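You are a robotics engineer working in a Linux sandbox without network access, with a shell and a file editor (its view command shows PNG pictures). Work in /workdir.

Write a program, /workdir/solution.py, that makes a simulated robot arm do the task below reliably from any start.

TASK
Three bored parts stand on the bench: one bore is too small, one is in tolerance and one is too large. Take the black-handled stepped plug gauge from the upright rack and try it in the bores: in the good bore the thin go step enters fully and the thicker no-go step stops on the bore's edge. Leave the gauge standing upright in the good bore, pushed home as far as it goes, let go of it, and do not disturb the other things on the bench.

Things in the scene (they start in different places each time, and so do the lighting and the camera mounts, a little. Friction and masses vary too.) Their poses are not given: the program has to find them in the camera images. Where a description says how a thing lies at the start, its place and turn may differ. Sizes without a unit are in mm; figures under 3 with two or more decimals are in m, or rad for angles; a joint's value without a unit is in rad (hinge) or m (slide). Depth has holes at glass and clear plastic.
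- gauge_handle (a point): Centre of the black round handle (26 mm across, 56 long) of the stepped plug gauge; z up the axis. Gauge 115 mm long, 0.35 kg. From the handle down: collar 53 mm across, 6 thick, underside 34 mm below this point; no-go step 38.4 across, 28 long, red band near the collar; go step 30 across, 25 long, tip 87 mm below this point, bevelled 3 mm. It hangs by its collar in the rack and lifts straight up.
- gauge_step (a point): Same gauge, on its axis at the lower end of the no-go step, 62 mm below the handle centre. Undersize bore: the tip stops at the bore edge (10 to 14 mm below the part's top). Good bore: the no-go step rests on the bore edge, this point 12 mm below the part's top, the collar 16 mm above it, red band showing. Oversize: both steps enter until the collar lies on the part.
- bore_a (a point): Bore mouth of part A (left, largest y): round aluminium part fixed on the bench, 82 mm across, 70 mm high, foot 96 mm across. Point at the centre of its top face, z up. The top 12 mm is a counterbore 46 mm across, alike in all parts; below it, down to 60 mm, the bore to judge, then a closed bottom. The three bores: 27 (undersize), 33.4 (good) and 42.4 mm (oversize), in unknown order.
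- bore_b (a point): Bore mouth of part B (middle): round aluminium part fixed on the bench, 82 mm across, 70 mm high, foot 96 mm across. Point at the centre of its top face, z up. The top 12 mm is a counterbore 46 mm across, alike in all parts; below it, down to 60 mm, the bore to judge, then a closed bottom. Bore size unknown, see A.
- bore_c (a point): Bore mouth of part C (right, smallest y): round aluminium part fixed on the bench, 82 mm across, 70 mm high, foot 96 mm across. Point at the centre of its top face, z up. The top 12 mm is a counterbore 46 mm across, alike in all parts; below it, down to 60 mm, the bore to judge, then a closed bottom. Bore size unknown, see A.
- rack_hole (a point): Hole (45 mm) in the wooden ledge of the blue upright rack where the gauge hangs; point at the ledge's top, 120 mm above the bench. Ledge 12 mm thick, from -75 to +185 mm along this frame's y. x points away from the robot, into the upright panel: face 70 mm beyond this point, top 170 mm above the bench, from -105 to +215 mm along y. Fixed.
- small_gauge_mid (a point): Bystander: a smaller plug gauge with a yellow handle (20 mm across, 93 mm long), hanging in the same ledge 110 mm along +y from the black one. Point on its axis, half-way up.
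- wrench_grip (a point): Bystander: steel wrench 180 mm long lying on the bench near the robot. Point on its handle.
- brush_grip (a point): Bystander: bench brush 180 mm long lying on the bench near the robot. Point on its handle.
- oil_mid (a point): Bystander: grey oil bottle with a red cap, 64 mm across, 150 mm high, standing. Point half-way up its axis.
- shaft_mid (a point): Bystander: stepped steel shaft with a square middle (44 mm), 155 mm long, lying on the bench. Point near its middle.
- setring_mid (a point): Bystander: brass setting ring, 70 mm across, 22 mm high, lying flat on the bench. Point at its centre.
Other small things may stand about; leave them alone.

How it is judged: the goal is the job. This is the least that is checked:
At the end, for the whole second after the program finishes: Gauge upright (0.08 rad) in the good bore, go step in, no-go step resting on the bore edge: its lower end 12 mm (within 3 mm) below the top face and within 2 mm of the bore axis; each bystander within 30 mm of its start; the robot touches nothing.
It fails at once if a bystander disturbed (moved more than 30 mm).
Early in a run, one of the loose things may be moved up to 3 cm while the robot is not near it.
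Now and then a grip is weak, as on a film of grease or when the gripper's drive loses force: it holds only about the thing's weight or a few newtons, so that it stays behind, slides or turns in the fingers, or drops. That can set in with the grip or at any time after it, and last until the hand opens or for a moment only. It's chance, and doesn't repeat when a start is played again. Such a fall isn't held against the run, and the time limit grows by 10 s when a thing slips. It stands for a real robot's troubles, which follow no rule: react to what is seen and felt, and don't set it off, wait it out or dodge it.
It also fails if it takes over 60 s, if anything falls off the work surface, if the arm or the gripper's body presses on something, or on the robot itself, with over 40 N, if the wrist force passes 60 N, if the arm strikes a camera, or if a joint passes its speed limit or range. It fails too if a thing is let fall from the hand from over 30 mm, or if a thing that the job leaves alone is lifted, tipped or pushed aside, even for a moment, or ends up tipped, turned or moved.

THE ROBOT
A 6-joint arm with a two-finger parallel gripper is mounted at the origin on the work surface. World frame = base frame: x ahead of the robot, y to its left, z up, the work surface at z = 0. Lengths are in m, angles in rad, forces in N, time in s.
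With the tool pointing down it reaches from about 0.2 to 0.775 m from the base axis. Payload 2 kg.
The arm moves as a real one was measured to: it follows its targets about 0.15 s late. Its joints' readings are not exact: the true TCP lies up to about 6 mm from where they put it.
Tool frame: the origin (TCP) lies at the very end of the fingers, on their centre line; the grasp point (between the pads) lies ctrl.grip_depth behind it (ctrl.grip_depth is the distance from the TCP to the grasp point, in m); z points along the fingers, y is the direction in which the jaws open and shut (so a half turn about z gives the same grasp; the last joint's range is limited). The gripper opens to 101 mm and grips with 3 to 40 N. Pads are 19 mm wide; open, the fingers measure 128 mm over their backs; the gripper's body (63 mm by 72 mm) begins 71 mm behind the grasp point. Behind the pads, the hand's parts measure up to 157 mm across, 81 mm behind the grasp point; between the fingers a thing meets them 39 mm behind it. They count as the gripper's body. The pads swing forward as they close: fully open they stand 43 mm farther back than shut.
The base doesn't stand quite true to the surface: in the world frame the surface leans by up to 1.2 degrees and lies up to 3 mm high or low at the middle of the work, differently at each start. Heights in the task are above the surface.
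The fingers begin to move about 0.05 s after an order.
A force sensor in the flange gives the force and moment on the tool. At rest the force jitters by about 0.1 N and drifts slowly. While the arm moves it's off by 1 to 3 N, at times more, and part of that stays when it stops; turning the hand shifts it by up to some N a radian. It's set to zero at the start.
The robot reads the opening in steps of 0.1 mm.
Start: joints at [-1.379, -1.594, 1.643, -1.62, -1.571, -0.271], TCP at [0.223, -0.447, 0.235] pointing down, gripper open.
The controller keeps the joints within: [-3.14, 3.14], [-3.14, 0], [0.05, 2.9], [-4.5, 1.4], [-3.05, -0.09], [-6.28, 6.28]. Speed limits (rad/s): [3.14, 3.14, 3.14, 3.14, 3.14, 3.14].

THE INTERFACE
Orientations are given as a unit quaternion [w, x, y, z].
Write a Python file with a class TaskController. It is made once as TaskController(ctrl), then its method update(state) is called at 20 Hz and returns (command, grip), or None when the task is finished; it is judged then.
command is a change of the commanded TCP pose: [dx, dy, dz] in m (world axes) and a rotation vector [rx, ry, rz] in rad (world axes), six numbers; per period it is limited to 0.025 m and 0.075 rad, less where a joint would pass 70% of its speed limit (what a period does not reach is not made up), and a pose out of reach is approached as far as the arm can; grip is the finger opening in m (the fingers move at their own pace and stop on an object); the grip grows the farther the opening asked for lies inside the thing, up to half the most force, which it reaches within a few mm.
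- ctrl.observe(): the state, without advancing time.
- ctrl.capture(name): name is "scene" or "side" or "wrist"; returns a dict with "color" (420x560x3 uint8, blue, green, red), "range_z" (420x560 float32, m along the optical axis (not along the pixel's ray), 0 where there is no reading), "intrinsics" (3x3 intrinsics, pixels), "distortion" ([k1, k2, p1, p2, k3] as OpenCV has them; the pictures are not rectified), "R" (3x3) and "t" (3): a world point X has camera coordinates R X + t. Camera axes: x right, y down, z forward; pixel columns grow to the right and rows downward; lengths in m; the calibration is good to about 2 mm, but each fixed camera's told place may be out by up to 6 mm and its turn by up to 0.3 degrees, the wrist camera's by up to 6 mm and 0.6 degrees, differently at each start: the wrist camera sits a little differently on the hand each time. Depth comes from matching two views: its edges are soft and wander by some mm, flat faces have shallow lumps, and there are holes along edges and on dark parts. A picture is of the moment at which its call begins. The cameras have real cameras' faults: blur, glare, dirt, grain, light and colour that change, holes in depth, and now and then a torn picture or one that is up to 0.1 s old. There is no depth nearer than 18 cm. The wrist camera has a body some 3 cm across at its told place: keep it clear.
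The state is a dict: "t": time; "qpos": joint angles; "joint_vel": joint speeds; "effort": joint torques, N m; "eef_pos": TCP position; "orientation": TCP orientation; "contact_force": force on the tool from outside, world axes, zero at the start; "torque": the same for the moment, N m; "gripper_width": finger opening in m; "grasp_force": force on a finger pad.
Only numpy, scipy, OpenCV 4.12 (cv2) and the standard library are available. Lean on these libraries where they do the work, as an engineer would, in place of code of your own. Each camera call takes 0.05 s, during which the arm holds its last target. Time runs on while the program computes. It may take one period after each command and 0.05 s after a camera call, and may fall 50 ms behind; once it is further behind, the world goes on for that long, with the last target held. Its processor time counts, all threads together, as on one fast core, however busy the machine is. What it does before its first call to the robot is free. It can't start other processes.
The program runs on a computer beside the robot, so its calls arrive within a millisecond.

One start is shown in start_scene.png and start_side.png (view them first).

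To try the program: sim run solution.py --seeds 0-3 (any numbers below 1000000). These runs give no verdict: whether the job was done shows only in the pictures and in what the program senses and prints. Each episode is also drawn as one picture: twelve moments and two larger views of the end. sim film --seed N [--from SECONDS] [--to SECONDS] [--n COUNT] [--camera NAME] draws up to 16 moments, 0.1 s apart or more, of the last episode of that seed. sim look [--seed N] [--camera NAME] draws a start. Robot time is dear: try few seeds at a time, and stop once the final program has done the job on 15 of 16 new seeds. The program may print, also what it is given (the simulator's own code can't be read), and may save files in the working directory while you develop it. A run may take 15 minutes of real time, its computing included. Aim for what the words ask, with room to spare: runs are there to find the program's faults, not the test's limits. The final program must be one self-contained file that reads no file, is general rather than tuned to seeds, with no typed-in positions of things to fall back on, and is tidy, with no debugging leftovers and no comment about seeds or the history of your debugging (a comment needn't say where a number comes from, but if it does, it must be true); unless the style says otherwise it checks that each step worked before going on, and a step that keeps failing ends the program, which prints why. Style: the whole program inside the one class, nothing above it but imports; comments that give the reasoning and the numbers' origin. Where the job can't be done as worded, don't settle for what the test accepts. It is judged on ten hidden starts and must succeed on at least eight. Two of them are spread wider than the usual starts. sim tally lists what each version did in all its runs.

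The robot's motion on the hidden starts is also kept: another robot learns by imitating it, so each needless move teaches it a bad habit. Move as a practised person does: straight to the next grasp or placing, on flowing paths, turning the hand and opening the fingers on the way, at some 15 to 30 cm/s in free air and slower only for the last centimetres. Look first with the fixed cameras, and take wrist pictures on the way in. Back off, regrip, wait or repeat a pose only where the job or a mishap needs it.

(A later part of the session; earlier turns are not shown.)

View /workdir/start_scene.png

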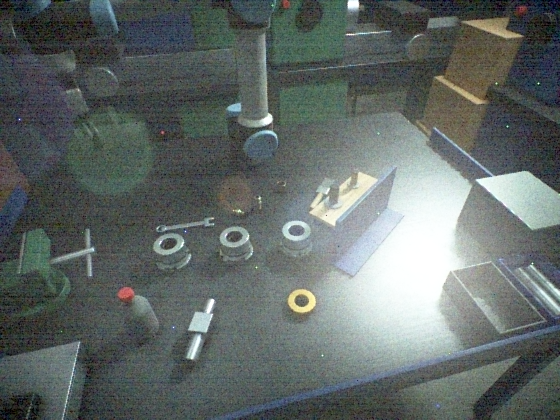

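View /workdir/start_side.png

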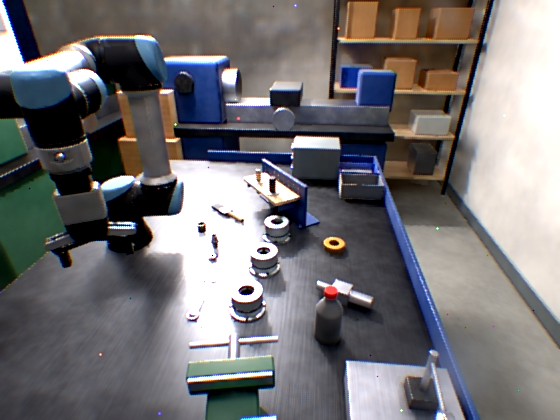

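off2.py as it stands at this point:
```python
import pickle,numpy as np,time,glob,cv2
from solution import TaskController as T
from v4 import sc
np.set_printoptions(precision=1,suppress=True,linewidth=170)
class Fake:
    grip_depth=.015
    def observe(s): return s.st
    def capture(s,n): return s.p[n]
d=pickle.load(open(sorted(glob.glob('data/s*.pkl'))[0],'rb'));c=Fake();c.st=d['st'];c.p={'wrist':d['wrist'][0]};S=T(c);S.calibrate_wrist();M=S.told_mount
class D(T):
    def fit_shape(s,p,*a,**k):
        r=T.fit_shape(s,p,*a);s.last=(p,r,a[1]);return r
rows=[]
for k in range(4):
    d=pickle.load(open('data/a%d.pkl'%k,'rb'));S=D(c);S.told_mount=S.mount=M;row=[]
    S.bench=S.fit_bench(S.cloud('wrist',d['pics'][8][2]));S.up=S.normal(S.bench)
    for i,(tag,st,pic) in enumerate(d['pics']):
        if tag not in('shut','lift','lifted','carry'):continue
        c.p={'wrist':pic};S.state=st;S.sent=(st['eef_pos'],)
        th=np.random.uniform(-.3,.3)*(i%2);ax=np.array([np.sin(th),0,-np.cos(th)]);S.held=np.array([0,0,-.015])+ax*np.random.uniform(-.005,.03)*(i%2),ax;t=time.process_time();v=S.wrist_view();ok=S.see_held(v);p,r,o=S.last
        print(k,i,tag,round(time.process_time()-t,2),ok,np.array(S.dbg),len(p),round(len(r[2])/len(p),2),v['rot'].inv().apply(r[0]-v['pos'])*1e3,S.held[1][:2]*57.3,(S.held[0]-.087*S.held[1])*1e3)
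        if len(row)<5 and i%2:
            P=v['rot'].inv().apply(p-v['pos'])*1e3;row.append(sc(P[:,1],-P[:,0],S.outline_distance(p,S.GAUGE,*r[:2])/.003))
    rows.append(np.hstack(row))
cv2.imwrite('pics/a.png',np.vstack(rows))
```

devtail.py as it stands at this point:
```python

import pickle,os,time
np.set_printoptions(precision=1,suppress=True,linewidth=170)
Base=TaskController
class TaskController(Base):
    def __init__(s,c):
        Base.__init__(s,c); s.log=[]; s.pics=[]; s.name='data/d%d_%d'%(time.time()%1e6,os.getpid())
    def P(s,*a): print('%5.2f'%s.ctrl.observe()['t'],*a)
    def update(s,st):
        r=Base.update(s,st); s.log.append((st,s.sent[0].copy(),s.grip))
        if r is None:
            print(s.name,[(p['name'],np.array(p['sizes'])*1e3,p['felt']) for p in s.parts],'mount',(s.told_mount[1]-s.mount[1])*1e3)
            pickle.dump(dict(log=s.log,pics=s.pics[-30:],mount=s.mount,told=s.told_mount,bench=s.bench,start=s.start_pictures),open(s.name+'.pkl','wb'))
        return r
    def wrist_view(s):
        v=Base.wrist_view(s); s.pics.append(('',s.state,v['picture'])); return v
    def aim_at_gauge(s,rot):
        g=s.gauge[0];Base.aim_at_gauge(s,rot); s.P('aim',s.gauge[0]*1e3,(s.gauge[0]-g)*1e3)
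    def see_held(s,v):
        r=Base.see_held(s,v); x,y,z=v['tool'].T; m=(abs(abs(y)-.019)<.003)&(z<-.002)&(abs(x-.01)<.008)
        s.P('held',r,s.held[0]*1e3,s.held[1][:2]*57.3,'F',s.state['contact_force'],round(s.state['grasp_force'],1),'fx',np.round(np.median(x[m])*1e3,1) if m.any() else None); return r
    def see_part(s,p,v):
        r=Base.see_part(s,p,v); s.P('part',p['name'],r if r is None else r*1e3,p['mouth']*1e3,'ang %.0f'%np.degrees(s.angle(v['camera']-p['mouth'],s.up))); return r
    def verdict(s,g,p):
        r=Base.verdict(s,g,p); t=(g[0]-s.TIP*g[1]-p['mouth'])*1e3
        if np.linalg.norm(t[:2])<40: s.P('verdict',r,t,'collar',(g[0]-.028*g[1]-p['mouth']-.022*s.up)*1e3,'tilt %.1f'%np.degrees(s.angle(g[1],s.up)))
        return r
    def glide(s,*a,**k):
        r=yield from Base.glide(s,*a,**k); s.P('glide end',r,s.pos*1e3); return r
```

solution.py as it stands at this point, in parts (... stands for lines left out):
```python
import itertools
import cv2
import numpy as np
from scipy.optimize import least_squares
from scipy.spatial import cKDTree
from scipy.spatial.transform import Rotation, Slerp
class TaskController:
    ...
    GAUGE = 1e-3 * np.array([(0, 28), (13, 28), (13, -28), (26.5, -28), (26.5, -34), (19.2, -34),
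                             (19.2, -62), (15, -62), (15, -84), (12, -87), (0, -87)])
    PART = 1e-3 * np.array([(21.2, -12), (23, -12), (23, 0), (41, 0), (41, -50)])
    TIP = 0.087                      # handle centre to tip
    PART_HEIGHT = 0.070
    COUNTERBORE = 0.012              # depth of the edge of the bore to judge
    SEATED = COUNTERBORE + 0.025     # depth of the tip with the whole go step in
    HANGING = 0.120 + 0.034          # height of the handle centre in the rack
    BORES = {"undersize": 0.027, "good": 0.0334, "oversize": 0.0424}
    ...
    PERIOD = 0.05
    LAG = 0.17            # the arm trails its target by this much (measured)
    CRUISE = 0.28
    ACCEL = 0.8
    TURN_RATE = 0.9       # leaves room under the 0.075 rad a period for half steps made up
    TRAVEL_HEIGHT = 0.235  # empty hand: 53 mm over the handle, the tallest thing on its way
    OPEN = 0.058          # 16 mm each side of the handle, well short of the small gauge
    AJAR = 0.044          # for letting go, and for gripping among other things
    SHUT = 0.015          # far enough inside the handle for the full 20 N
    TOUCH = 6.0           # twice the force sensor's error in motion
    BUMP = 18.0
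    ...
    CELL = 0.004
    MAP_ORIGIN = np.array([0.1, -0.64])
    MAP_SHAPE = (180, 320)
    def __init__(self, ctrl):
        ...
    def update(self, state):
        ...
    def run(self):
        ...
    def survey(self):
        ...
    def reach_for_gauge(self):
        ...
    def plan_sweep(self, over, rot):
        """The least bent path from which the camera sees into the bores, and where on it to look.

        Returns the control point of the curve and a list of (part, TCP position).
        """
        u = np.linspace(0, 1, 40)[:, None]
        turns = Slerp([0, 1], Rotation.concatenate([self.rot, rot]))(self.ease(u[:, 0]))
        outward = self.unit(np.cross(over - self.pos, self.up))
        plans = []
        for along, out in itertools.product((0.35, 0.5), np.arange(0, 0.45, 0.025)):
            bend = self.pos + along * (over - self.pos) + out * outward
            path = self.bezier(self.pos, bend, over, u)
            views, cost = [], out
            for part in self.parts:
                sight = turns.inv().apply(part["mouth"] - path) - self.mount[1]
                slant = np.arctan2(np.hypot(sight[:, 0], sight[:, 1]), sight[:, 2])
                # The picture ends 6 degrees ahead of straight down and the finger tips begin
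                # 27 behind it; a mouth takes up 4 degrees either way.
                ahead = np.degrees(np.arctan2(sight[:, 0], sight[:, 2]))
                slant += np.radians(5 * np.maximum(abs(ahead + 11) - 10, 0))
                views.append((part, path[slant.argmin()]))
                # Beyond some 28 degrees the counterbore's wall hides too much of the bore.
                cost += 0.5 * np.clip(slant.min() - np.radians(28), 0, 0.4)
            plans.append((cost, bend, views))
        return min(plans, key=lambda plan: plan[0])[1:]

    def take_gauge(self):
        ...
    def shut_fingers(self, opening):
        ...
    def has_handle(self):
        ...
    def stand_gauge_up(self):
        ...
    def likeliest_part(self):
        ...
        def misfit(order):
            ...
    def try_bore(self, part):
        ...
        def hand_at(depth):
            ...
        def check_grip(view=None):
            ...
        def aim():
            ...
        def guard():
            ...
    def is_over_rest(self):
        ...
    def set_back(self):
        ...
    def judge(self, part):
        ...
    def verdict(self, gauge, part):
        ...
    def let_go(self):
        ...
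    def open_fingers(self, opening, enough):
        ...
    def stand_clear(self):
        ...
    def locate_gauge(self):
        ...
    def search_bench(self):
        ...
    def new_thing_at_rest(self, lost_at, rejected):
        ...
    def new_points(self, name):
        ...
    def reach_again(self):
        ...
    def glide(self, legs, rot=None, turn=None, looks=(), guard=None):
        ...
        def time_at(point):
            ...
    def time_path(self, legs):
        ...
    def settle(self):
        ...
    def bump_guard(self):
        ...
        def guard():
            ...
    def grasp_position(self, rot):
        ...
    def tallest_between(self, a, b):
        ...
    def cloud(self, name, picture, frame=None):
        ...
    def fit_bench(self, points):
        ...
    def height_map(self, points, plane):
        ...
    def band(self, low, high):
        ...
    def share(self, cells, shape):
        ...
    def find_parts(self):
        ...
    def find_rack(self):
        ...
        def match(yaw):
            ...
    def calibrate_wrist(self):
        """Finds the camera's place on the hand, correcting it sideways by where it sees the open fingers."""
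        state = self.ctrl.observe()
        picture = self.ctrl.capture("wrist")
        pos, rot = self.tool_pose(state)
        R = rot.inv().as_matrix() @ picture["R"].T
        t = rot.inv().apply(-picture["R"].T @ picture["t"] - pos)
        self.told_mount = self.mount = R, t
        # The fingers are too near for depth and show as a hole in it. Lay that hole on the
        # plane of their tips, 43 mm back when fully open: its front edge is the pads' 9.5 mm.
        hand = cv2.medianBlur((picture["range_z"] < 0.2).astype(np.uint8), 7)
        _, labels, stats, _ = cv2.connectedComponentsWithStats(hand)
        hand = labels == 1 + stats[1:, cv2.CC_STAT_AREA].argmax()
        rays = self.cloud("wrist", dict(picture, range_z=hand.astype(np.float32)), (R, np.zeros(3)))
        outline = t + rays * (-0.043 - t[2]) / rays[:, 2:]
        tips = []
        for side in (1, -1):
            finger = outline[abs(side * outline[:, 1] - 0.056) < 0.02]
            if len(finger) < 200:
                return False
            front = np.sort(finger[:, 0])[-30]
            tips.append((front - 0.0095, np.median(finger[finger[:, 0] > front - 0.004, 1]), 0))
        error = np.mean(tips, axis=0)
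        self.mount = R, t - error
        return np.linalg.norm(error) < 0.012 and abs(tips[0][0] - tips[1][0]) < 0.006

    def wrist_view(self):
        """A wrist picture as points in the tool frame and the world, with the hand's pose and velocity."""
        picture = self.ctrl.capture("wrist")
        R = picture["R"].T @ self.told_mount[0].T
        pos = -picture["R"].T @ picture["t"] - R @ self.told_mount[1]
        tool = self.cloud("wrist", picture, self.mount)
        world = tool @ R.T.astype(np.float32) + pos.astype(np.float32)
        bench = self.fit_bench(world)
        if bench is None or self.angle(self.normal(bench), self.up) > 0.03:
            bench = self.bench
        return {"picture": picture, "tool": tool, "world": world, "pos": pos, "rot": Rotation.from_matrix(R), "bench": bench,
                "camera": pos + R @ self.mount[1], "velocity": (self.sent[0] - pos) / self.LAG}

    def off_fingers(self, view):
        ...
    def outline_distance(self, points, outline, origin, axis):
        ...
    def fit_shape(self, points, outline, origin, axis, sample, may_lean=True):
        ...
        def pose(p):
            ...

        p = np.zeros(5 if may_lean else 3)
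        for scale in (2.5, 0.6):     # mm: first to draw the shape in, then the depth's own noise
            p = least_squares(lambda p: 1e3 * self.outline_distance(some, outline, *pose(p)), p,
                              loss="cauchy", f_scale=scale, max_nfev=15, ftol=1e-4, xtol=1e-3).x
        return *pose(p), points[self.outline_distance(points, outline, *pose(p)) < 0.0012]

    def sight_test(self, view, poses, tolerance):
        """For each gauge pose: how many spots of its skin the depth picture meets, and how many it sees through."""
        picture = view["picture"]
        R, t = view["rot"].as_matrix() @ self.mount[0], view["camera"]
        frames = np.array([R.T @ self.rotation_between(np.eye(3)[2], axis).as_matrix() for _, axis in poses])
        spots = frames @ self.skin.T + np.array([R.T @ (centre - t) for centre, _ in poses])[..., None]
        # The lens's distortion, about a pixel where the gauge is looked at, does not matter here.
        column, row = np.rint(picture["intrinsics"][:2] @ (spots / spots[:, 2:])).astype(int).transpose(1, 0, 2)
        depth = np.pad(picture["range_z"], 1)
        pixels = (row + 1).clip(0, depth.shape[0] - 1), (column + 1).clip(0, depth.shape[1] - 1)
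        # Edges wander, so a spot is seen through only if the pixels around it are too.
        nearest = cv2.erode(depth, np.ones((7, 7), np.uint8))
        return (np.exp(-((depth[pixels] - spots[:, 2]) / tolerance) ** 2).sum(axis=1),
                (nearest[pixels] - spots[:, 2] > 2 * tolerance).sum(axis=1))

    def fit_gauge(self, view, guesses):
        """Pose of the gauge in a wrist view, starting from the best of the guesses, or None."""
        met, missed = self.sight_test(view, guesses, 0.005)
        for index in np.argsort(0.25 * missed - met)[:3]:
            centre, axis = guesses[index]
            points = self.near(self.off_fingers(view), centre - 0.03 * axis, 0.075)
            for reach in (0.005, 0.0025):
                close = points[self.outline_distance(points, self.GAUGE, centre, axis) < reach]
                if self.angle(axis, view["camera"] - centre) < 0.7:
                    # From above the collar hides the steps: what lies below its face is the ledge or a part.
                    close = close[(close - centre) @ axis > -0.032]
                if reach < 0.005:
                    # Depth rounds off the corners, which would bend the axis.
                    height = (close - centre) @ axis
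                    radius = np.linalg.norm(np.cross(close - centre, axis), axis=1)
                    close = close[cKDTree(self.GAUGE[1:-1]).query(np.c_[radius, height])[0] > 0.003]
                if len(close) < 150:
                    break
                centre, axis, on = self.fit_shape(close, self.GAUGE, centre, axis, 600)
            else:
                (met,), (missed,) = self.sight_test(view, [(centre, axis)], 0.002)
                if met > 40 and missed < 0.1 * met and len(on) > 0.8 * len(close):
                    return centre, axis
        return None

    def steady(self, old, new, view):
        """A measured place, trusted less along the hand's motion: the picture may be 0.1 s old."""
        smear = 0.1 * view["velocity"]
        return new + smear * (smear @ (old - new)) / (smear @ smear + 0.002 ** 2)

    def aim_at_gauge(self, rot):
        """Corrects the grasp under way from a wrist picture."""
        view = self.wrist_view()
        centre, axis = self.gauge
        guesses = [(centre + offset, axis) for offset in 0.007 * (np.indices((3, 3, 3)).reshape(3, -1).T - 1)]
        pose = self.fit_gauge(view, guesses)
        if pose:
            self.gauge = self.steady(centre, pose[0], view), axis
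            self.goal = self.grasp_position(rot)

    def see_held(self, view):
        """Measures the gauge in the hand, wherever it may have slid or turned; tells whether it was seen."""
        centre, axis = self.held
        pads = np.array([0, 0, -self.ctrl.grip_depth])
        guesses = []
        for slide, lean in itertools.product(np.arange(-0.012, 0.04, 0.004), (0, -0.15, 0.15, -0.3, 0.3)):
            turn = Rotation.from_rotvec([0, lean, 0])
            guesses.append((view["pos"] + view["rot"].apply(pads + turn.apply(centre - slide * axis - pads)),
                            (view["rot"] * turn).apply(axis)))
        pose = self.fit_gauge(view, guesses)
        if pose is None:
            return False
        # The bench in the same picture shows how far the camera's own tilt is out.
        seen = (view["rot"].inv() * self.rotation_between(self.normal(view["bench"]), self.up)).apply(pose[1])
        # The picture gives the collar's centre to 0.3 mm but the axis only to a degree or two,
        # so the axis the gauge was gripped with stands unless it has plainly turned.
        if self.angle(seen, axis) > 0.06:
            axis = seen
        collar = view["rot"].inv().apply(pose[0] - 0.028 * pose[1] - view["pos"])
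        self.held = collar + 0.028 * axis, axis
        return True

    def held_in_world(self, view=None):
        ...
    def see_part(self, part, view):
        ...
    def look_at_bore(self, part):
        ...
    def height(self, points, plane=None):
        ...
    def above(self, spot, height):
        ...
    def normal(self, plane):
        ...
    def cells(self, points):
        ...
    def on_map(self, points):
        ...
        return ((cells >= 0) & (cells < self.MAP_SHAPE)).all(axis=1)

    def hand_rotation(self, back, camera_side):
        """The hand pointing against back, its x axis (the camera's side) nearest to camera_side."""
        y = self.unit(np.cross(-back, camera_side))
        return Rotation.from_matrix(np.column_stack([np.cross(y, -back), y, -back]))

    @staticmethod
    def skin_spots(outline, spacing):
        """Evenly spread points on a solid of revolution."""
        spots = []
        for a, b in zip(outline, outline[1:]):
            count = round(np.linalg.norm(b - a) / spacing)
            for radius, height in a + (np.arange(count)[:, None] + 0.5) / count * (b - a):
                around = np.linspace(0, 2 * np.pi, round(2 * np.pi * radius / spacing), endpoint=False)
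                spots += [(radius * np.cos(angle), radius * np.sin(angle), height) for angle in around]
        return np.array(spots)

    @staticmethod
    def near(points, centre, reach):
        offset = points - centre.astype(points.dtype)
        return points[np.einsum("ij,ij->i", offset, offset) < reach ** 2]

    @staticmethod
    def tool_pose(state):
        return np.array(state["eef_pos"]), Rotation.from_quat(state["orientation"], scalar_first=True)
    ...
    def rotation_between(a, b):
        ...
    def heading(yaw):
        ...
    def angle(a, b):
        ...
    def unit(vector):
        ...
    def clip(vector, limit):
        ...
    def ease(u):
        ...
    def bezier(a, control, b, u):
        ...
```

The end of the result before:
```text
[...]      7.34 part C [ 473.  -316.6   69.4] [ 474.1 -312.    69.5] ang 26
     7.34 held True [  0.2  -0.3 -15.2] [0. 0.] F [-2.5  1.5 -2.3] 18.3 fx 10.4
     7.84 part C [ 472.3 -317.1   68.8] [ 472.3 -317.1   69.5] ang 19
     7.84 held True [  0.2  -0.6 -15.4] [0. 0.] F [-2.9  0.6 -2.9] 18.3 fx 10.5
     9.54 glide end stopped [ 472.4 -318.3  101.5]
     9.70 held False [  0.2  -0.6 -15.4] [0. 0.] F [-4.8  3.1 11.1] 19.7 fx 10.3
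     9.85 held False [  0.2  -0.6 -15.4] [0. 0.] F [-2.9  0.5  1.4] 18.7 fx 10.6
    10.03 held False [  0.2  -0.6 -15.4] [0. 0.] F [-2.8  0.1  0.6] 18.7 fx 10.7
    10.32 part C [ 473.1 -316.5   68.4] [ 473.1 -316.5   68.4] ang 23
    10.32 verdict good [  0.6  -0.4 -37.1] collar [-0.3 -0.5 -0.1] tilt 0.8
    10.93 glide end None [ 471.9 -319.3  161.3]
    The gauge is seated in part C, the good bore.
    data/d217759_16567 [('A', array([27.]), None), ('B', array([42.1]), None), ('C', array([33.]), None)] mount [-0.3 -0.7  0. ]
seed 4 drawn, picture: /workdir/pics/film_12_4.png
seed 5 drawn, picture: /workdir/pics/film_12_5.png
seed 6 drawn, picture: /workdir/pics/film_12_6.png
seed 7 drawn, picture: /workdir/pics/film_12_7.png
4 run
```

```bash
cd /workdir; cat > off3.py <<'E'
import pickle,numpy as np,time,glob,cv2,sys
from solution import TaskController as T
np.set_printoptions(precision=1,suppress=True,linewidth=170)
class Fake:
    grip_depth=.015
    def observe(s): return s.st
    def capture(s,n): return s.p[n]
class D(T):
    def sight_test(s,v,poses,tol):
        m,x=T.sight_test(s,v,poses,tol)
        for i in np.argsort(.25*x-m)[:3]: print('     ',round(m[i]),x[i],v['rot'].inv().apply(poses[i][0]-v['pos'])*1e3,v['rot'].inv().apply(poses[i][1])*57)
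        if len(poses)>1: print('      true',round(m[15]),x[15])
        return m,x
def load(f,cls=T):
    d=pickle.load(open(f,'rb'));c=Fake();S=cls(c);S.told_mount=d['told'];S.mount=d['mount'];S.bench=d['bench'];S.up=S.normal(S.bench);return d,c,S
if __name__=='__main__':
  rows=[]
  for f in sorted(glob.glob('data/d217759*')):
    d,c,S=load(f,D)
    rows.append(np.hstack([d['pics'][i][2]['color'] for i in (0,1,2)]))
    for i in (5,8):
        _,st,pic=d['pics'][i];c.p={'wrist':pic};S.state=st;S.sent=(st['eef_pos'],)
        S.held=np.array([0,0,-.015]),np.array([0,0,-1.]);print(i,S.see_held(S.wrist_view()))
  cv2.imwrite('pics/a.png',np.vstack(rows))
E
python3 off3.py | head -40
```

View /workdir/pics/a.png

```text
      244 2 [10.6  0.  19.4] [-16.8  -0.  -54.5]
      217 0 [ 4.8  0.  16.6] [ -8.5   0.  -56.4]
      216 2 [ 9.5 -0.  15.6] [-16.8  -0.  -54.5]
      true 189 0
      120 88 [13.1 -0.  17.1] [ -0.2  -0.3 -57. ]
      96 0 [ 3.4  0.7 19.5] [ -7.3   0.4 -56.5]
      97 79 [ 9.9 -0.6 18.8] [-22.2   2.2 -52.4]
5 False
      273 1 [ 8.3  0.  11.7] [-16.8  -0.  -54.5]
      261 3 [7.1 0.  7.9] [-16.8  -0.  -54.5]
      241 3 [ 9.5 -0.  15.6] [-16.8  -0.  -54.5]
      true 200 0
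      113 129 [13.4 -0.6  6.9] [  0.7  -0.3 -57. ]
      118 43 [ 5.8  0.7 11. ] [-19.6   0.1 -53.5]
      110 117 [12.4  0.1  7. ] [ -0.1  -0.3 -57. ]
8 False
      236 5 [10.6 -0.  19.4] [-16.8  -0.  -54.5]
      214 3 [ 9.5 -0.  15.6] [-16.8  -0.  -54.5]
      212 0 [ 4.8 -0.  16.6] [ -8.5   0.  -56.4]
      true 176 0
      114 101 [12.8  0.  16.9] [  0.5  -0.4 -57. ]
      94 86 [10.2 -0.1 18.9] [-23.5   1.6 -51.9]
      100 0 [ 3.2 -0.  19.6] [ -7.5   0.7 -56.5]
5 False
      271 6 [ 8.3  0.  11.7] [-16.8  -0.  -54.5]
      258 9 [ 7.1 -0.   7.9] [-16.8  -0.  -54.5]
      227 9 [ 9.5 -0.  15.6] [-16.8  -0.  -54.5]
      true 182 0
      121 123 [12.7 -0.1  7.1] [  0.4  -0.6 -57. ]
      115 97 [ 9.8 -0.5  8.2] [ -4.4   0.1 -56.8]
      118 127 [12.6  0.2  7.1] [  0.5  -0.4 -57. ]
8 False
      243 0 [10.6  0.  19.4] [-16.8   0.  -54.5]
      219 2 [ 9.5  0.  15.6] [-16.8   0.  -54.5]
      219 0 [ 4.8 -0.  16.6] [ -8.5   0.  -56.4]
      true 196 0
      127 94 [12.9  0.3 17.3] [ -0.7  -0.2 -57. ]
      109 34 [ 9.3 -0.1 19.9] [-19.6   0.4 -53.5]
      88 23 [ 1.4 -0.1 11.3] [ -4.1  -0.3 -56.9]
5 False
```

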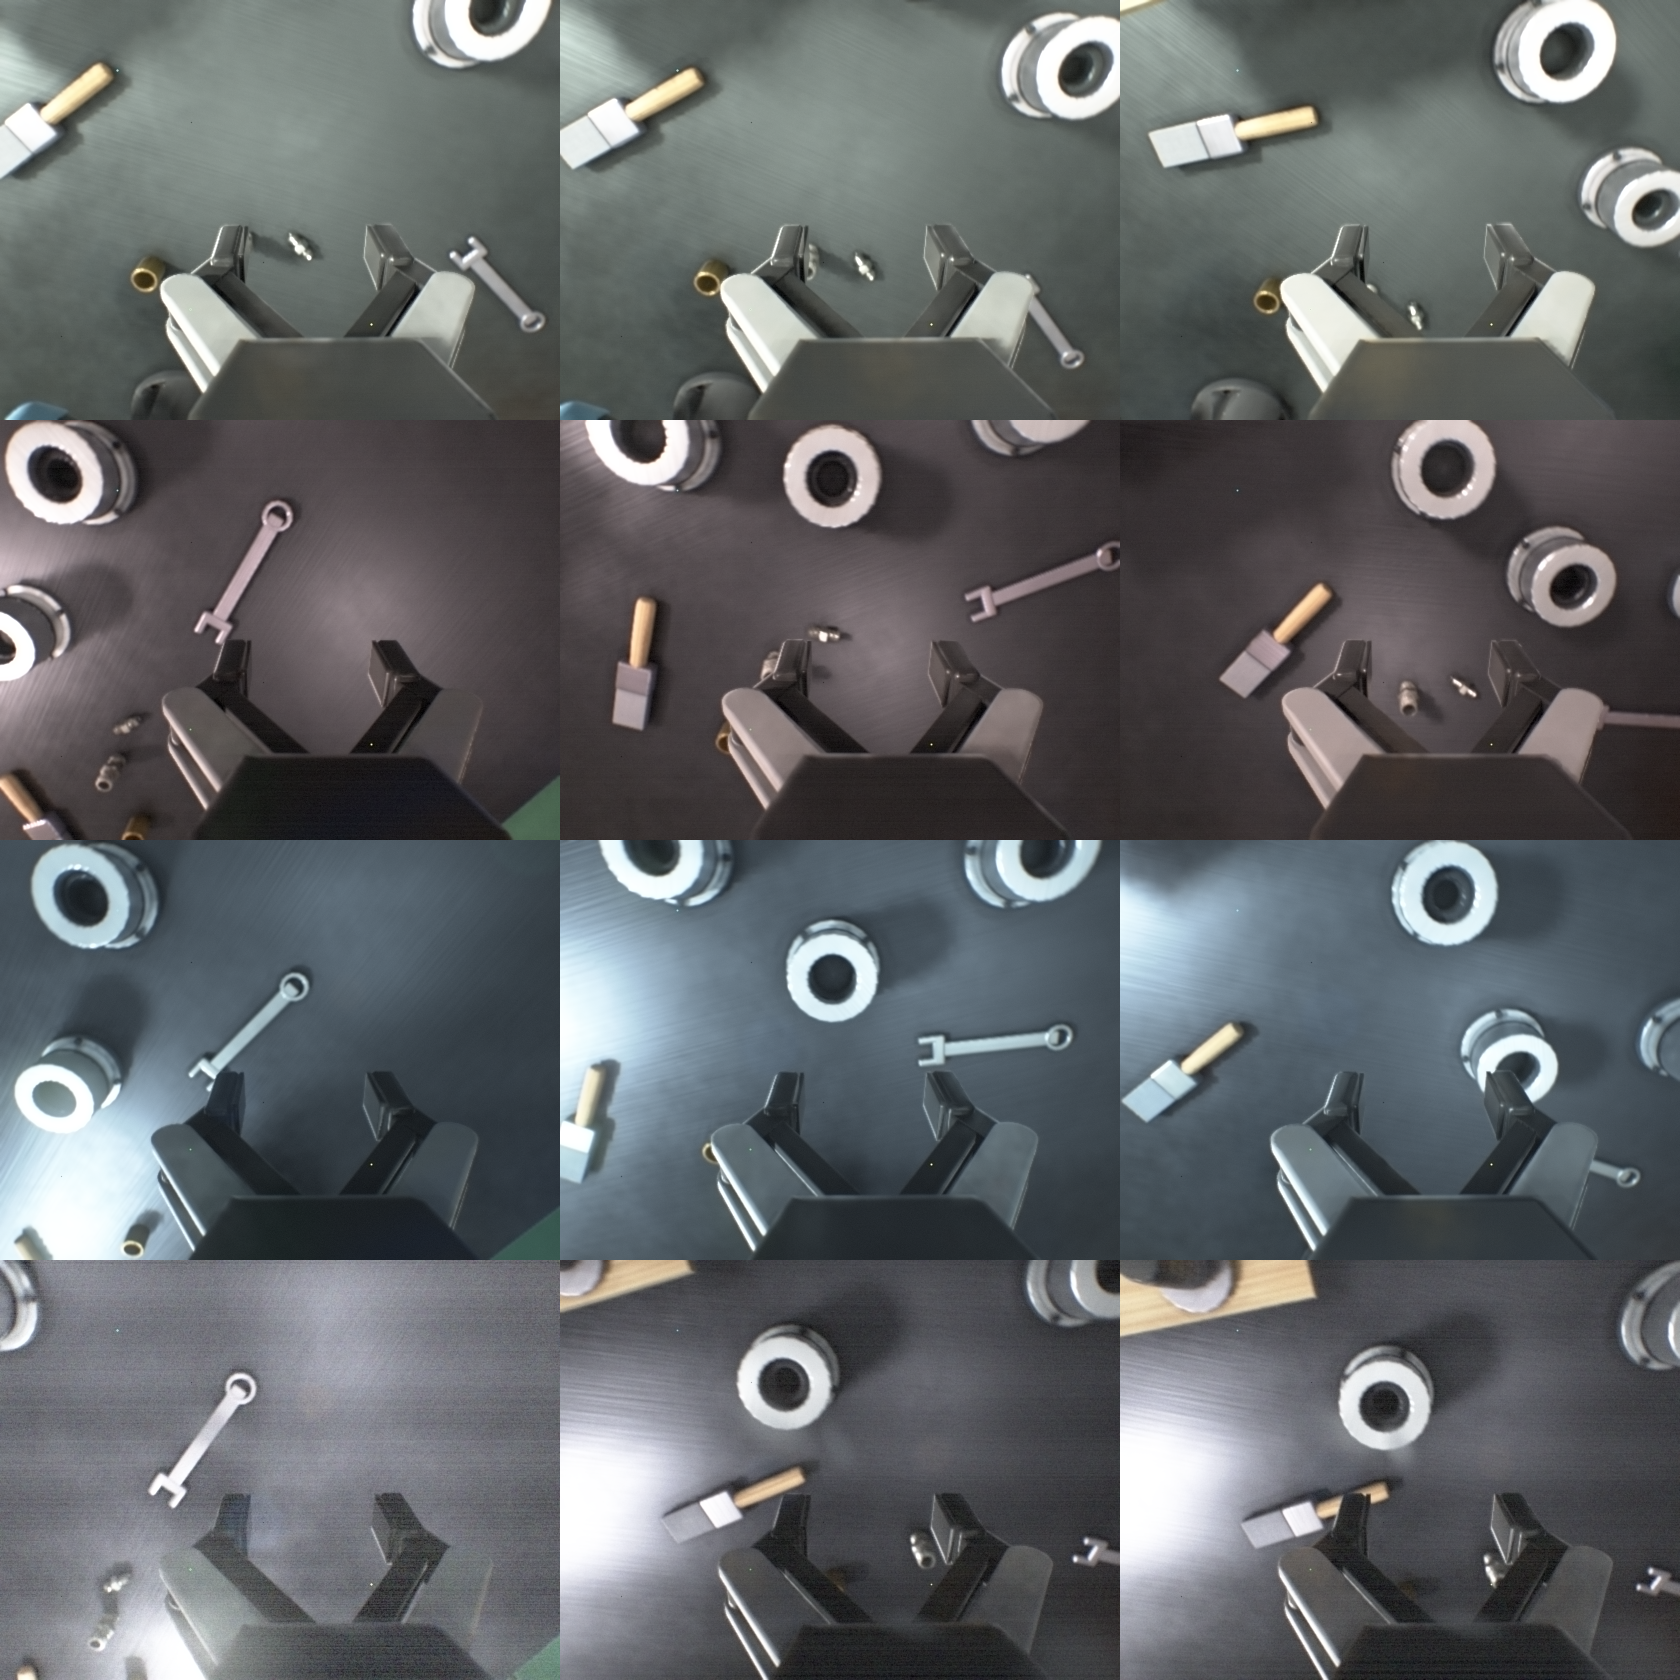

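```bash
cd /workdir; python3 - <<'E'
s=open('solution.py').read()
def between(s,a,b,new):
    i=s.index(a);j=s.index(b,i);return s[:i]+new+s[j:]
s=between(s,"    def sight_test(","    def fit_gauge(",'''    def sight_test(self, view, poses, tolerance):
        """For each gauge pose, the area (in skin spots) that the depth picture meets and that it sees through."""
        R, t = view["rot"].as_matrix() @ self.mount[0], view["camera"]
        frames = np.array([R.T @ self.rotation_between(np.eye(3)[2], axis).as_matrix() for _, axis in poses])
        spots = frames @ self.skin[0].T + np.array([R.T @ (centre - t) for centre, _ in poses])[..., None]
        facing = np.clip(-((frames @ self.skin[1].T) * spots).sum(axis=1) / np.linalg.norm(spots, axis=1), 0, 1)
        # The lens's distortion, about a pixel where the gauge is looked at, does not matter here.
        column, row = np.rint(self.intrinsics[:2] @ (spots / spots[:, 2:])).astype(int).transpose(1, 0, 2)
        depth = np.pad(view["depth"], 1)
        pixels = (row + 1).clip(0, depth.shape[0] - 1), (column + 1).clip(0, depth.shape[1] - 1)
        # Edges wander, so a spot is seen through only if the pixels around it are too.
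        nearest = cv2.erode(depth, np.ones((7, 7), np.uint8))
        return ((facing * np.exp(-((depth[pixels] - spots[:, 2]) / tolerance) ** 2)).sum(axis=1),
                (facing * (nearest[pixels] - spots[:, 2] > 2 * tolerance)).sum(axis=1))

''')
s=s.replace('{"picture": picture, "tool"','{"depth": picture["range_z"], "tool"').replace("np.argsort(0.25 * missed - met)","np.argsort(0.5 * missed - met)").replace("met > 40 and","met > 25 and")
s=between(s,"    def skin_spots(","    @staticmethod\n    def near(",'''    def skin_spots(outline, spacing):
        """Evenly spread points on a solid of revolution, and their outward normals."""
        spots = []
        for a, b in zip(outline, outline[1:]):
            length = np.linalg.norm(b - a)
            count, (up, inward) = round(length / spacing), (b - a) / length
            for radius, height in a + (np.arange(count)[:, None] + 0.5) / count * (b - a):
                around = np.linspace(0, 2 * np.pi, round(2 * np.pi * radius / spacing), endpoint=False)
                spots += [((radius * x, radius * y, height), (-inward * x, -inward * y, up))
                          for x, y in zip(np.cos(around), np.sin(around))]
        return np.array(spots).transpose(1, 0, 2)

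''')
s=between(s,"        for along, out in itertools","        return min(plans",'''        for along, out in itertools.product((0.2, 0.35, 0.5), np.arange(0, 0.5, 0.025)):
            bend = self.pos + along * (over - self.pos) + out * outward
            path = self.bezier(self.pos, bend, over, u)
            views, faults = [], []
            for part in self.parts:
                sight = turns.inv().apply(part["mouth"] - path) - self.mount[1]
                slant = np.degrees(np.arctan2(np.hypot(sight[:, 0], sight[:, 1]), sight[:, 2]))
                column, row, depth = self.intrinsics @ self.mount[0].T @ sight.T
                # The mouth (25 pixels in radius) must lie well inside the picture, above the finger tips at row 220.
                outside = np.maximum(abs(column / depth - 280) - 215, 0) + np.maximum(abs(row / depth - 120) - 70, 0)
                # Beyond some 28 degrees the counterbore's wall hides too much of the bore.
                fault = np.maximum(slant - 28, 0) + outside / 2
                best = (fault + 0.05 * slant).argmin()
                views.append((part, path[best]))
                faults.append(min(fault[best], 30))
            # Two sizes tell the third, so the worst view is worth only a little detour.
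            length = np.linalg.norm(np.diff(path, axis=0), axis=1).sum()
            plans.append((length + np.sort(faults) @ (0.01, 0.01, 0.001), bend, views))
''')
s=between(s,"        # The fingers are too near for depth","    def wrist_view(",'''        self.intrinsics = picture["intrinsics"]
        # The fingers are too near for depth and show as a hole in it. Laid on the plane of their
        # tips (43 mm back when fully open), it should end 9.5 mm ahead and have the jaws' gap.
        hand = cv2.medianBlur((picture["range_z"] < 0.2).astype(np.uint8), 7)
        _, labels, stats, _ = cv2.connectedComponentsWithStats(hand)
        hand = labels == 1 + stats[1:, cv2.CC_STAT_AREA].argmax()
        rays = self.cloud("wrist", dict(picture, range_z=hand.astype(np.float32)), (R, np.zeros(3)))
        x, y, _ = (t + rays * (-0.043 - t[2]) / rays[:, 2:]).T
        corners = []
        for side in (1, -1):
            finger = abs(side * y - 0.056) < 0.02
            if finger.sum() < 200:
                return False
            front = np.sort(x[finger])[-30]
            strips = [side * y[finger & (abs(front - back - x) < 0.001)] for back in np.arange(0.003, 0.016, 0.002)]
            corners.append((front, side * np.median([strip.min(initial=1) for strip in strips]), -0.043))
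        left, right = np.array(corners)
        scale = state["gripper_width"] / (left[1] - right[1])
        place = np.array([0.0095, 0, -0.043]) - scale * ((left + right) / 2 - t)
        self.mount = R, place
        return np.linalg.norm(place - t) < 0.014 and abs(left[0] - right[0]) < 0.006

''').replace('correcting it sideways by','correcting it by')
open('solution.py','w').write(s)
s=open('off3.py').read()
s=s.replace("S.told_mount=d","S.intrinsics=d['pics'][0][2]['intrinsics'];S.told_mount=d")
open('off3.py','w').write(s)
for f in('off1.py','off2.py'):
    s=open(f).read().replace("S.told_mount=S.mount=M","S.told_mount=S.mount=M;S.intrinsics=d['pics'][0][2]['intrinsics']").replace("np.array(S.dbg),","");open(f,'w').write(s)
E
python3 off3.py | head -24; python3 off3.py | grep -E '^[58]'; python3 off2.py | grep -E 'shut|lift|False'; python3 off1.py | head -12
```

```text
      96 0.0 [ -0.   0. -15.] [ -0.  -0. -57.]
      93 1.195168515151989 [10.6  0.  19.4] [-16.8  -0.  -54.5]
      82 0.0 [ 5.4 -0.  20.6] [ -8.5   0.  -56.4]
      true 96 0.0
      83 0.0 [  0.6   0.5 -15.6] [  1.3  -0.1 -57. ]
5 True
      110 0.43924826044830806 [ 8.3  0.  11.7] [-16.8  -0.  -54.5]
      99 0.0 [ -0.  -0. -15.] [  0.  -0. -57.]
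      94 1.3186932521938775 [ 9.5 -0.  15.6] [-16.8  -0.  -54.5]
      true 99 0.0
      71 30.984948612233758 [13.4 -0.6  6.9] [  0.7  -0.3 -57. ]
      84 0.0 [  0.2   0.4 -15.1] [ -0.2  -0.6 -57. ]
8 True
      95 2.6591819262881407 [10.6 -0.  19.4] [-16.8  -0.  -54.5]
      93 0.0 [ -0.  -0. -15.] [ -0.   0. -57.]
      83 0.0 [ 5.4  0.  20.6] [ -8.5   0.  -56.4]
      true 93 0.0
      81 0.0 [  0.4   0.4 -15. ] [  0.7  -0.3 -57. ]
5 True
      108 2.9256506758701684 [ 8.3  0.  11.7] [-16.8  -0.  -54.5]
      93 0.0 [ -0.   0. -15.] [  0.  -0. -57.]
      89 4.179784174419305 [ 9.5 -0.  15.6] [-16.8  -0.  -54.5]
      true 93 0.0
      74 29.734943710257067 [12.7 -0.1  7.1] [  0.4  -0.6 -57. ]
5 True
8 True
5 True
8 True
5 True
8 True
5 True
8 True
0 25 shut 0.19 True 1356 0.96 [  0.4  -0.8 -17.6] [0.8 0. ] [-0.1 -0.7 69.4]
0 26 lift 0.17 True 1387 0.96 [  0.6  -1.1 -17.7] [-0.  0.] [ 0.9 -0.8 69.3]
0 27 lift 0.19 True 1357 0.97 [  0.8  -1.3 -17.8] [-1.2  0. ] [ 1.8 -0.7 69.2]
0 28 lift 0.16 True 1349 0.96 [  0.3  -1.3 -17.4] [-0.  0.] [ 0.7 -1.3 69.6]
0 29 lifted 0.15 True 1346 0.96 [  0.5  -1.3 -17.7] [0.3 0.2] [ 0.1 -1.4 69.3]
1 25 shut 0.16 True 1783 0.96 [  4.7   2.2 -10.5] [-3.  0.] [ 7.9  1.9 76.4]
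1 26 lift 0.16 True 1758 0.96 [  4.7   2.2 -10.5] [0. 0.] [ 4.8  2.  76.5]
1 27 lift 0.19 True 1954 0.96 [  4.5   1.8 -10.5] [ 1.5 -0.4] [ 3.1  2.2 76.4]
1 28 lift 0.16 True 1752 0.97 [  4.5   2.3 -10.5] [-0.  0.] [ 4.6  2.  76.5]
1 29 lifted 0.14 True 1773 0.96 [  4.6   2.  -10.4] [1.1 0. ] [ 3.8  1.7 76.5]
2 27 shut 0.17 True 1534 0.96 [ 1.8  1.  -7.8] [ 2.2 -0.3] [-0.8  1.3 79.1]
2 28 lift 0.17 True 1549 0.97 [ 1.9  0.9 -7.9] [0. 0.] [ 1.3  1.1 79. ]
2 29 lift 0.16 True 1530 0.96 [ 2.1  0.8 -7.9] [0.3 0. ] [ 1.   1.1 79.1]
2 30 lift 0.14 True 1542 0.96 [ 1.9  1.1 -7.8] [0. 0.] [ 1.4  1.1 79.2]
2 31 lifted 0.16 True 1534 0.96 [ 2.1  0.9 -8.2] [1.5 0. ] [-0.5  0.9 78.8]
3 27 shut 0.27 True 1222 0.96 [ -0.1   2.8 -19.9] [ 3.  -0.3] [-4.1  3.  67. ]
3 28 lift 0.16 True 1203 0.97 [ -0.5   2.5 -19.8] [0. 0.] [-1.2  2.3 67.2]
3 29 lift 0.16 True 1201 0.96 [ -0.6   2.4 -19.6] [ 1.7 -0.5] [-2.7  2.9 67.3]
3 30 lift 0.16 True 1234 0.97 [ -0.6   2.8 -19.5] [-0.  0.] [-0.9  2.6 67.5]
3 31 lifted 0.16 True 1242 0.97 [ -0.3   2.5 -19.8] [ 1.4 -0.4] [-2.6  3.1 67.1]
0.7453118939999999 [-4.4  1.6  0.8] [530.  210.  154.7] 46.0 [np.float32(0.122), np.float32(0.122), np.float32(0.122)]
   True [-5.1  1.9  1.6]
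   True [-5.   1.8  1.1]
0.7237413320000001 [-4.2  3.1  0.5] [462.  266.  164.6] 22.0 [np.float32(0.122), np.float32(0.122), np.float32(0.122)]
   True [-3.8  2.7 -0.4]
   True [-4.3  2.7 -0. ]
0.7090267180000001 [-0.   1.1 -0.9] [502.  182.  145.5] 44.0 [np.float32(0.123), np.float32(0.123), np.float32(0.123)]
   True [-0.1  0.8 -0.8]
   True [-0.2  0.9 -0.9]
0.6943262479999999 [-2.9 -3.4  0.4] [530.  186.  151.7] 40.0 [np.float32(0.121), np.float32(0.121), np.float32(0.121)]
   True [-2.6 -3.3  0.2]
   True [-3.1 -3.3  0.2]
```

```bash
cd /workdir; python3 - <<'E'
s=open('solution.py').read()
s=s.replace('''starting from the best of the guesses, or None."""
        met, missed = self.sight_test(view, guesses, 0.005)
''','''or None. The first guess is the expected pose, and is favoured."""
        met, missed = self.sight_test(view, guesses, 0.005)
        met[0] *= 1.5
''')
s=s.replace("np.arange(-0.012, 0.04, 0.004), (0,","0.004 * np.r_[0:10, -3:0], (0,")
s=s.replace("for offset in 0.007 * (np.indices((3, 3, 3)).reshape(3, -1).T - 1)]","for offset in itertools.product((0, -0.008, 0.008), repeat=3)]")
open('solution.py','w').write(s)
s=open('devtail.py').read()
s=s.replace("if m.any() else None)","if m.any() else None,'fz',np.round(np.quantile(z[(abs(abs(y)-.017)<.002)&(z<.007)&(abs(x-.01)<.005)].tolist()+[0],.9)*1e3,1))")
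s=s.replace("    def aim_at","""    def calibrate_wrist(s):
        s.pics.append(('cal',s.ctrl.observe(),s.ctrl.capture('wrist'))) if CAL else 0; return Base.calibrate_wrist(s)
    def aim_at""").replace("Base=TaskController","Base=TaskController;CAL=1")
open('devtail.py','w').write(s)
E
cat solution.py devtail.py > dev.py; sim run dev.py --seeds 8-13
```

```text
seed 8: stopped at 0.95 s: the program stopped with an error, or used up its computing time (0.95 s, 0.25 s of it while the program computed)
  peaks (forces smoothed over 0.04 s; joint_speed as a share of its limit): {'wrist_N': 1.25, 'joint_speed': 0.15}
  printed:
    Traceback (most recent call last):
      File "/workdir/dev.py", line 951, in update
        r=Base.update(s,st); s.log.append((st,s.sent[0].copy(),s.grip))
      File "/workdir/dev.py", line 74, in update
        next(self.job)
        ~~~~^^^^^^^^^^
      File "/workdir/dev.py", line 90, in run
        yield from self.reach_for_gauge()
      File "/workdir/dev.py", line 147, in reach_for_gauge
        if (yield from self.glide(legs, rot, (self.pos, over), looks, self.bump_guard())):
            ^^^^^^^^^^^^^^^^^^^^^^^^^^^^^^^^^^^^^^^^^^^^^^^^^^^^^^^^^^^^^^^^^^^^^^^^^^^^
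      File "/workdir/dev.py", line 972, in glide
        r=yield from Base.glide(s,*a,**k); s.P('glide end',r,s.pos*1e3); return r
          ^^^^^^^^^^^^^^^^^^^^^^^^^^^^^^^
      File "/workdir/dev.py", line 518, in glide
        reason = (guard and guard()) or (due and due())
                                                 ~~~^^
      File "/workdir/dev.py", line 143, in <lambda>
        looks = [(view, lambda part=part: self.look_at_bore(part)) for part, view in views]
                                          ~~~~~~~~~~~~~~~~~^^^^^^
      File "/workdir/dev.py", line 852, in look_at_bore
        view = self.wrist_view()
      File "/workdir/dev.py", line 957, in wrist_view
        v=Base.wrist_view(s); s.pics.append(('',s.state,v['picture'])); return v
                                                        ~^^^^^^^^^^^
    KeyError: 'picture'
seed 9: stopped at 1.96 s: the program stopped with an error, or used up its computing time (1.96 s, 0.26 s of it while the program computed)
  peaks (forces smoothed over 0.04 s; joint_speed as a share of its limit): {'wrist_N': 0.89, 'joint_speed': 0.2}
  printed:
    Traceback (most recent call last):
      File "/workdir/dev.py", line 951, in update
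        r=Base.update(s,st); s.log.append((st,s.sent[0].copy(),s.grip))
      File "/workdir/dev.py", line 74, in update
        next(self.job)
        ~~~~^^^^^^^^^^
      File "/workdir/dev.py", line 90, in run
        yield from self.reach_for_gauge()
      File "/workdir/dev.py", line 147, in reach_for_gauge
        if (yield from self.glide(legs, rot, (self.pos, over), looks, self.bump_guard())):
            ^^^^^^^^^^^^^^^^^^^^^^^^^^^^^^^^^^^^^^^^^^^^^^^^^^^^^^^^^^^^^^^^^^^^^^^^^^^^
      File "/workdir/dev.py", line 972, in glide
        r=yield from Base.glide(s,*a,**k); s.P('glide end',r,s.pos*1e3); return r
          ^^^^^^^^^^^^^^^^^^^^^^^^^^^^^^^
      File "/workdir/dev.py", line 518, in glide
        reason = (guard and guard()) or (due and due())
                                                 ~~~^^
      File "/workdir/dev.py", line 143, in <lambda>
        looks = [(view, lambda part=part: self.look_at_bore(part)) for part, view in views]
                                          ~~~~~~~~~~~~~~~~~^^^^^^
      File "/workdir/dev.py", line 852, in look_at_bore
        view = self.wrist_view()
      File "/workdir/dev.py", line 957, in wrist_view
        v=Base.wrist_view(s); s.pics.append(('',s.state,v['picture'])); return v
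                                                        ~^^^^^^^^^^^
    KeyError: 'picture'
seed 10: stopped at 2.37 s: the program stopped with an error, or used up its computing time (2.37 s, 0.27 s of it while the program computed)
  peaks (forces smoothed over 0.04 s; joint_speed as a share of its limit): {'wrist_N': 0.81, 'joint_speed': 0.24}
  printed:
    Traceback (most recent call last):
      File "/workdir/dev.py", line 951, in update
        r=Base.update(s,st); s.log.append((st,s.sent[0].copy(),s.grip))
      File "/workdir/dev.py", line 74, in update
        next(self.job)
        ~~~~^^^^^^^^^^
      File "/workdir/dev.py", line 90, in run
        yield from self.reach_for_gauge()
      File "/workdir/dev.py", line 147, in reach_for_gauge
        if (yield from self.glide(legs, rot, (self.pos, over), looks, self.bump_guard())):
            ^^^^^^^^^^^^^^^^^^^^^^^^^^^^^^^^^^^^^^^^^^^^^^^^^^^^^^^^^^^^^^^^^^^^^^^^^^^^
      File "/workdir/dev.py", line 972, in glide
        r=yield from Base.glide(s,*a,**k); s.P('glide end',r,s.pos*1e3); return r
          ^^^^^^^^^^^^^^^^^^^^^^^^^^^^^^^
      File "/workdir/dev.py", line 518, in glide
        reason = (guard and guard()) or (due and due())
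                                                 ~~~^^
      File "/workdir/dev.py", line 143, in <lambda>
        looks = [(view, lambda part=part: self.look_at_bore(part)) for part, view in views]
                                          ~~~~~~~~~~~~~~~~~^^^^^^
      File "/workdir/dev.py", line 852, in look_at_bore
        view = self.wrist_view()
      File "/workdir/dev.py", line 957, in wrist_view
        v=Base.wrist_view(s); s.pics.append(('',s.state,v['picture'])); return v
                                                        ~^^^^^^^^^^^
    KeyError: 'picture'
seed 11: stopped at 0.98 s: the program stopped with an error, or used up its computing time (0.98 s, 0.28 s of it while the program computed)
  peaks (forces smoothed over 0.04 s; joint_speed as a share of its limit): {'wrist_N': 1.19, 'joint_speed': 0.1}
  printed:
    Traceback (most recent call last):
      File "/workdir/dev.py", line 951, in update
        r=Base.update(s,st); s.log.append((st,s.sent[0].copy(),s.grip))
      File "/workdir/dev.py", line 74, in update
        next(self.job)
        ~~~~^^^^^^^^^^
      File "/workdir/dev.py", line 90, in run
        yield from self.reach_for_gauge()
      File "/workdir/dev.py", line 147, in reach_for_gauge
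        if (yield from self.glide(legs, rot, (self.pos, over), looks, self.bump_guard())):
            ^^^^^^^^^^^^^^^^^^^^^^^^^^^^^^^^^^^^^^^^^^^^^^^^^^^^^^^^^^^^^^^^^^^^^^^^^^^^
      File "/workdir/dev.py", line 972, in glide
        r=yield from Base.glide(s,*a,**k); s.P('glide end',r,s.pos*1e3); return r
          ^^^^^^^^^^^^^^^^^^^^^^^^^^^^^^^
      File "/workdir/dev.py", line 518, in glide
        reason = (guard and guard()) or (due and due())
                                                 ~~~^^
      File "/workdir/dev.py", line 143, in <lambda>
        looks = [(view, lambda part=part: self.look_at_bore(part)) for part, view in views]
                                          ~~~~~~~~~~~~~~~~~^^^^^^
      File "/workdir/dev.py", line 852, in look_at_bore
        view = self.wrist_view()
      File "/workdir/dev.py", line 957, in wrist_view
        v=Base.wrist_view(s); s.pics.append(('',s.state,v['picture'])); return v
                                                        ~^^^^^^^^^^^
    KeyError: 'picture'
seed 12: stopped at 2.47 s: the program stopped with an error, or used up its computing time (2.47 s, 0.27 s of it while the program computed)
  peaks (forces smoothed over 0.04 s; joint_speed as a share of its limit): {'wrist_N': 0.62, 'joint_speed': 0.22}
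  printed:
    Traceback (most recent call last):
      File "/workdir/dev.py", line 951, in update
        r=Base.update(s,st); s.log.append((st,s.sent[0].copy(),s.grip))
      File "/workdir/dev.py", line 74, in update
        next(self.job)
        ~~~~^^^^^^^^^^
      File "/workdir/dev.py", line 90, in run
        yield from self.reach_for_gauge()
      File "/workdir/dev.py", line 147, in reach_for_gauge
        if (yield from self.glide(legs, rot, (self.pos, over), looks, self.bump_guard())):
            ^^^^^^^^^^^^^^^^^^^^^^^^^^^^^^^^^^^^^^^^^^^^^^^^^^^^^^^^^^^^^^^^^^^^^^^^^^^^
      File "/workdir/dev.py", line 972, in glide
        r=yield from Base.glide(s,*a,**k); s.P('glide end',r,s.pos*1e3); return r
          ^^^^^^^^^^^^^^^^^^^^^^^^^^^^^^^
      File "/workdir/dev.py", line 518, in glide
        reason = (guard and guard()) or (due and due())
                                                 ~~~^^
      File "/workdir/dev.py", line 143, in <lambda>
        looks = [(view, lambda part=part: self.look_at_bore(part)) for part, view in views]
                                          ~~~~~~~~~~~~~~~~~^^^^^^
      File "/workdir/dev.py", line 852, in look_at_bore
        view = self.wrist_view()
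      File "/workdir/dev.py", line 957, in wrist_view
        v=Base.wrist_view(s); s.pics.append(('',s.state,v['picture'])); return v
                                                        ~^^^^^^^^^^^
    KeyError: 'picture'
seed 13: stopped at 2.26 s: the program stopped with an error, or used up its computing time (2.26 s, 0.26 s of it while the program computed)
  peaks (forces smoothed over 0.04 s; joint_speed as a share of its limit): {'wrist_N': 0.61, 'joint_speed': 0.2}
  printed:
    Traceback (most recent call last):
      File "/workdir/dev.py", line 951, in update
        r=Base.update(s,st); s.log.append((st,s.sent[0].copy(),s.grip))
      File "/workdir/dev.py", line 74, in update
        next(self.job)
        ~~~~^^^^^^^^^^
      File "/workdir/dev.py", line 90, in run
        yield from self.reach_for_gauge()
      File "/workdir/dev.py", line 147, in reach_for_gauge
        if (yield from self.glide(legs, rot, (self.pos, over), looks, self.bump_guard())):
            ^^^^^^^^^^^^^^^^^^^^^^^^^^^^^^^^^^^^^^^^^^^^^^^^^^^^^^^^^^^^^^^^^^^^^^^^^^^^
      File "/workdir/dev.py", line 972, in glide
        r=yield from Base.glide(s,*a,**k); s.P('glide end',r,s.pos*1e3); return r
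          ^^^^^^^^^^^^^^^^^^^^^^^^^^^^^^^
      File "/workdir/dev.py", line 518, in glide
        reason = (guard and guard()) or (due and due())
                                                 ~~~^^
      File "/workdir/dev.py", line 143, in <lambda>
        looks = [(view, lambda part=part: self.look_at_bore(part)) for part, view in views]
                                          ~~~~~~~~~~~~~~~~~^^^^^^
      File "/workdir/dev.py", line 852, in look_at_bore
        view = self.wrist_view()
      File "/workdir/dev.py", line 957, in wrist_view
        v=Base.wrist_view(s); s.pics.append(('',s.state,v['picture'])); return v
                                                        ~^^^^^^^^^^^
    KeyError: 'picture'
seed 8 drawn, picture: /workdir/pics/film_18_8.png
seed 9 drawn, picture: /workdir/pics/film_18_9.png
seed 10 drawn, picture: /workdir/pics/film_18_10.png
seed 11 drawn, picture: /workdir/pics/film_18_11.png
seed 12 drawn, picture: /workdir/pics/film_18_12.png
seed 13 drawn, picture: /workdir/pics/film_18_13.png
6 run
```

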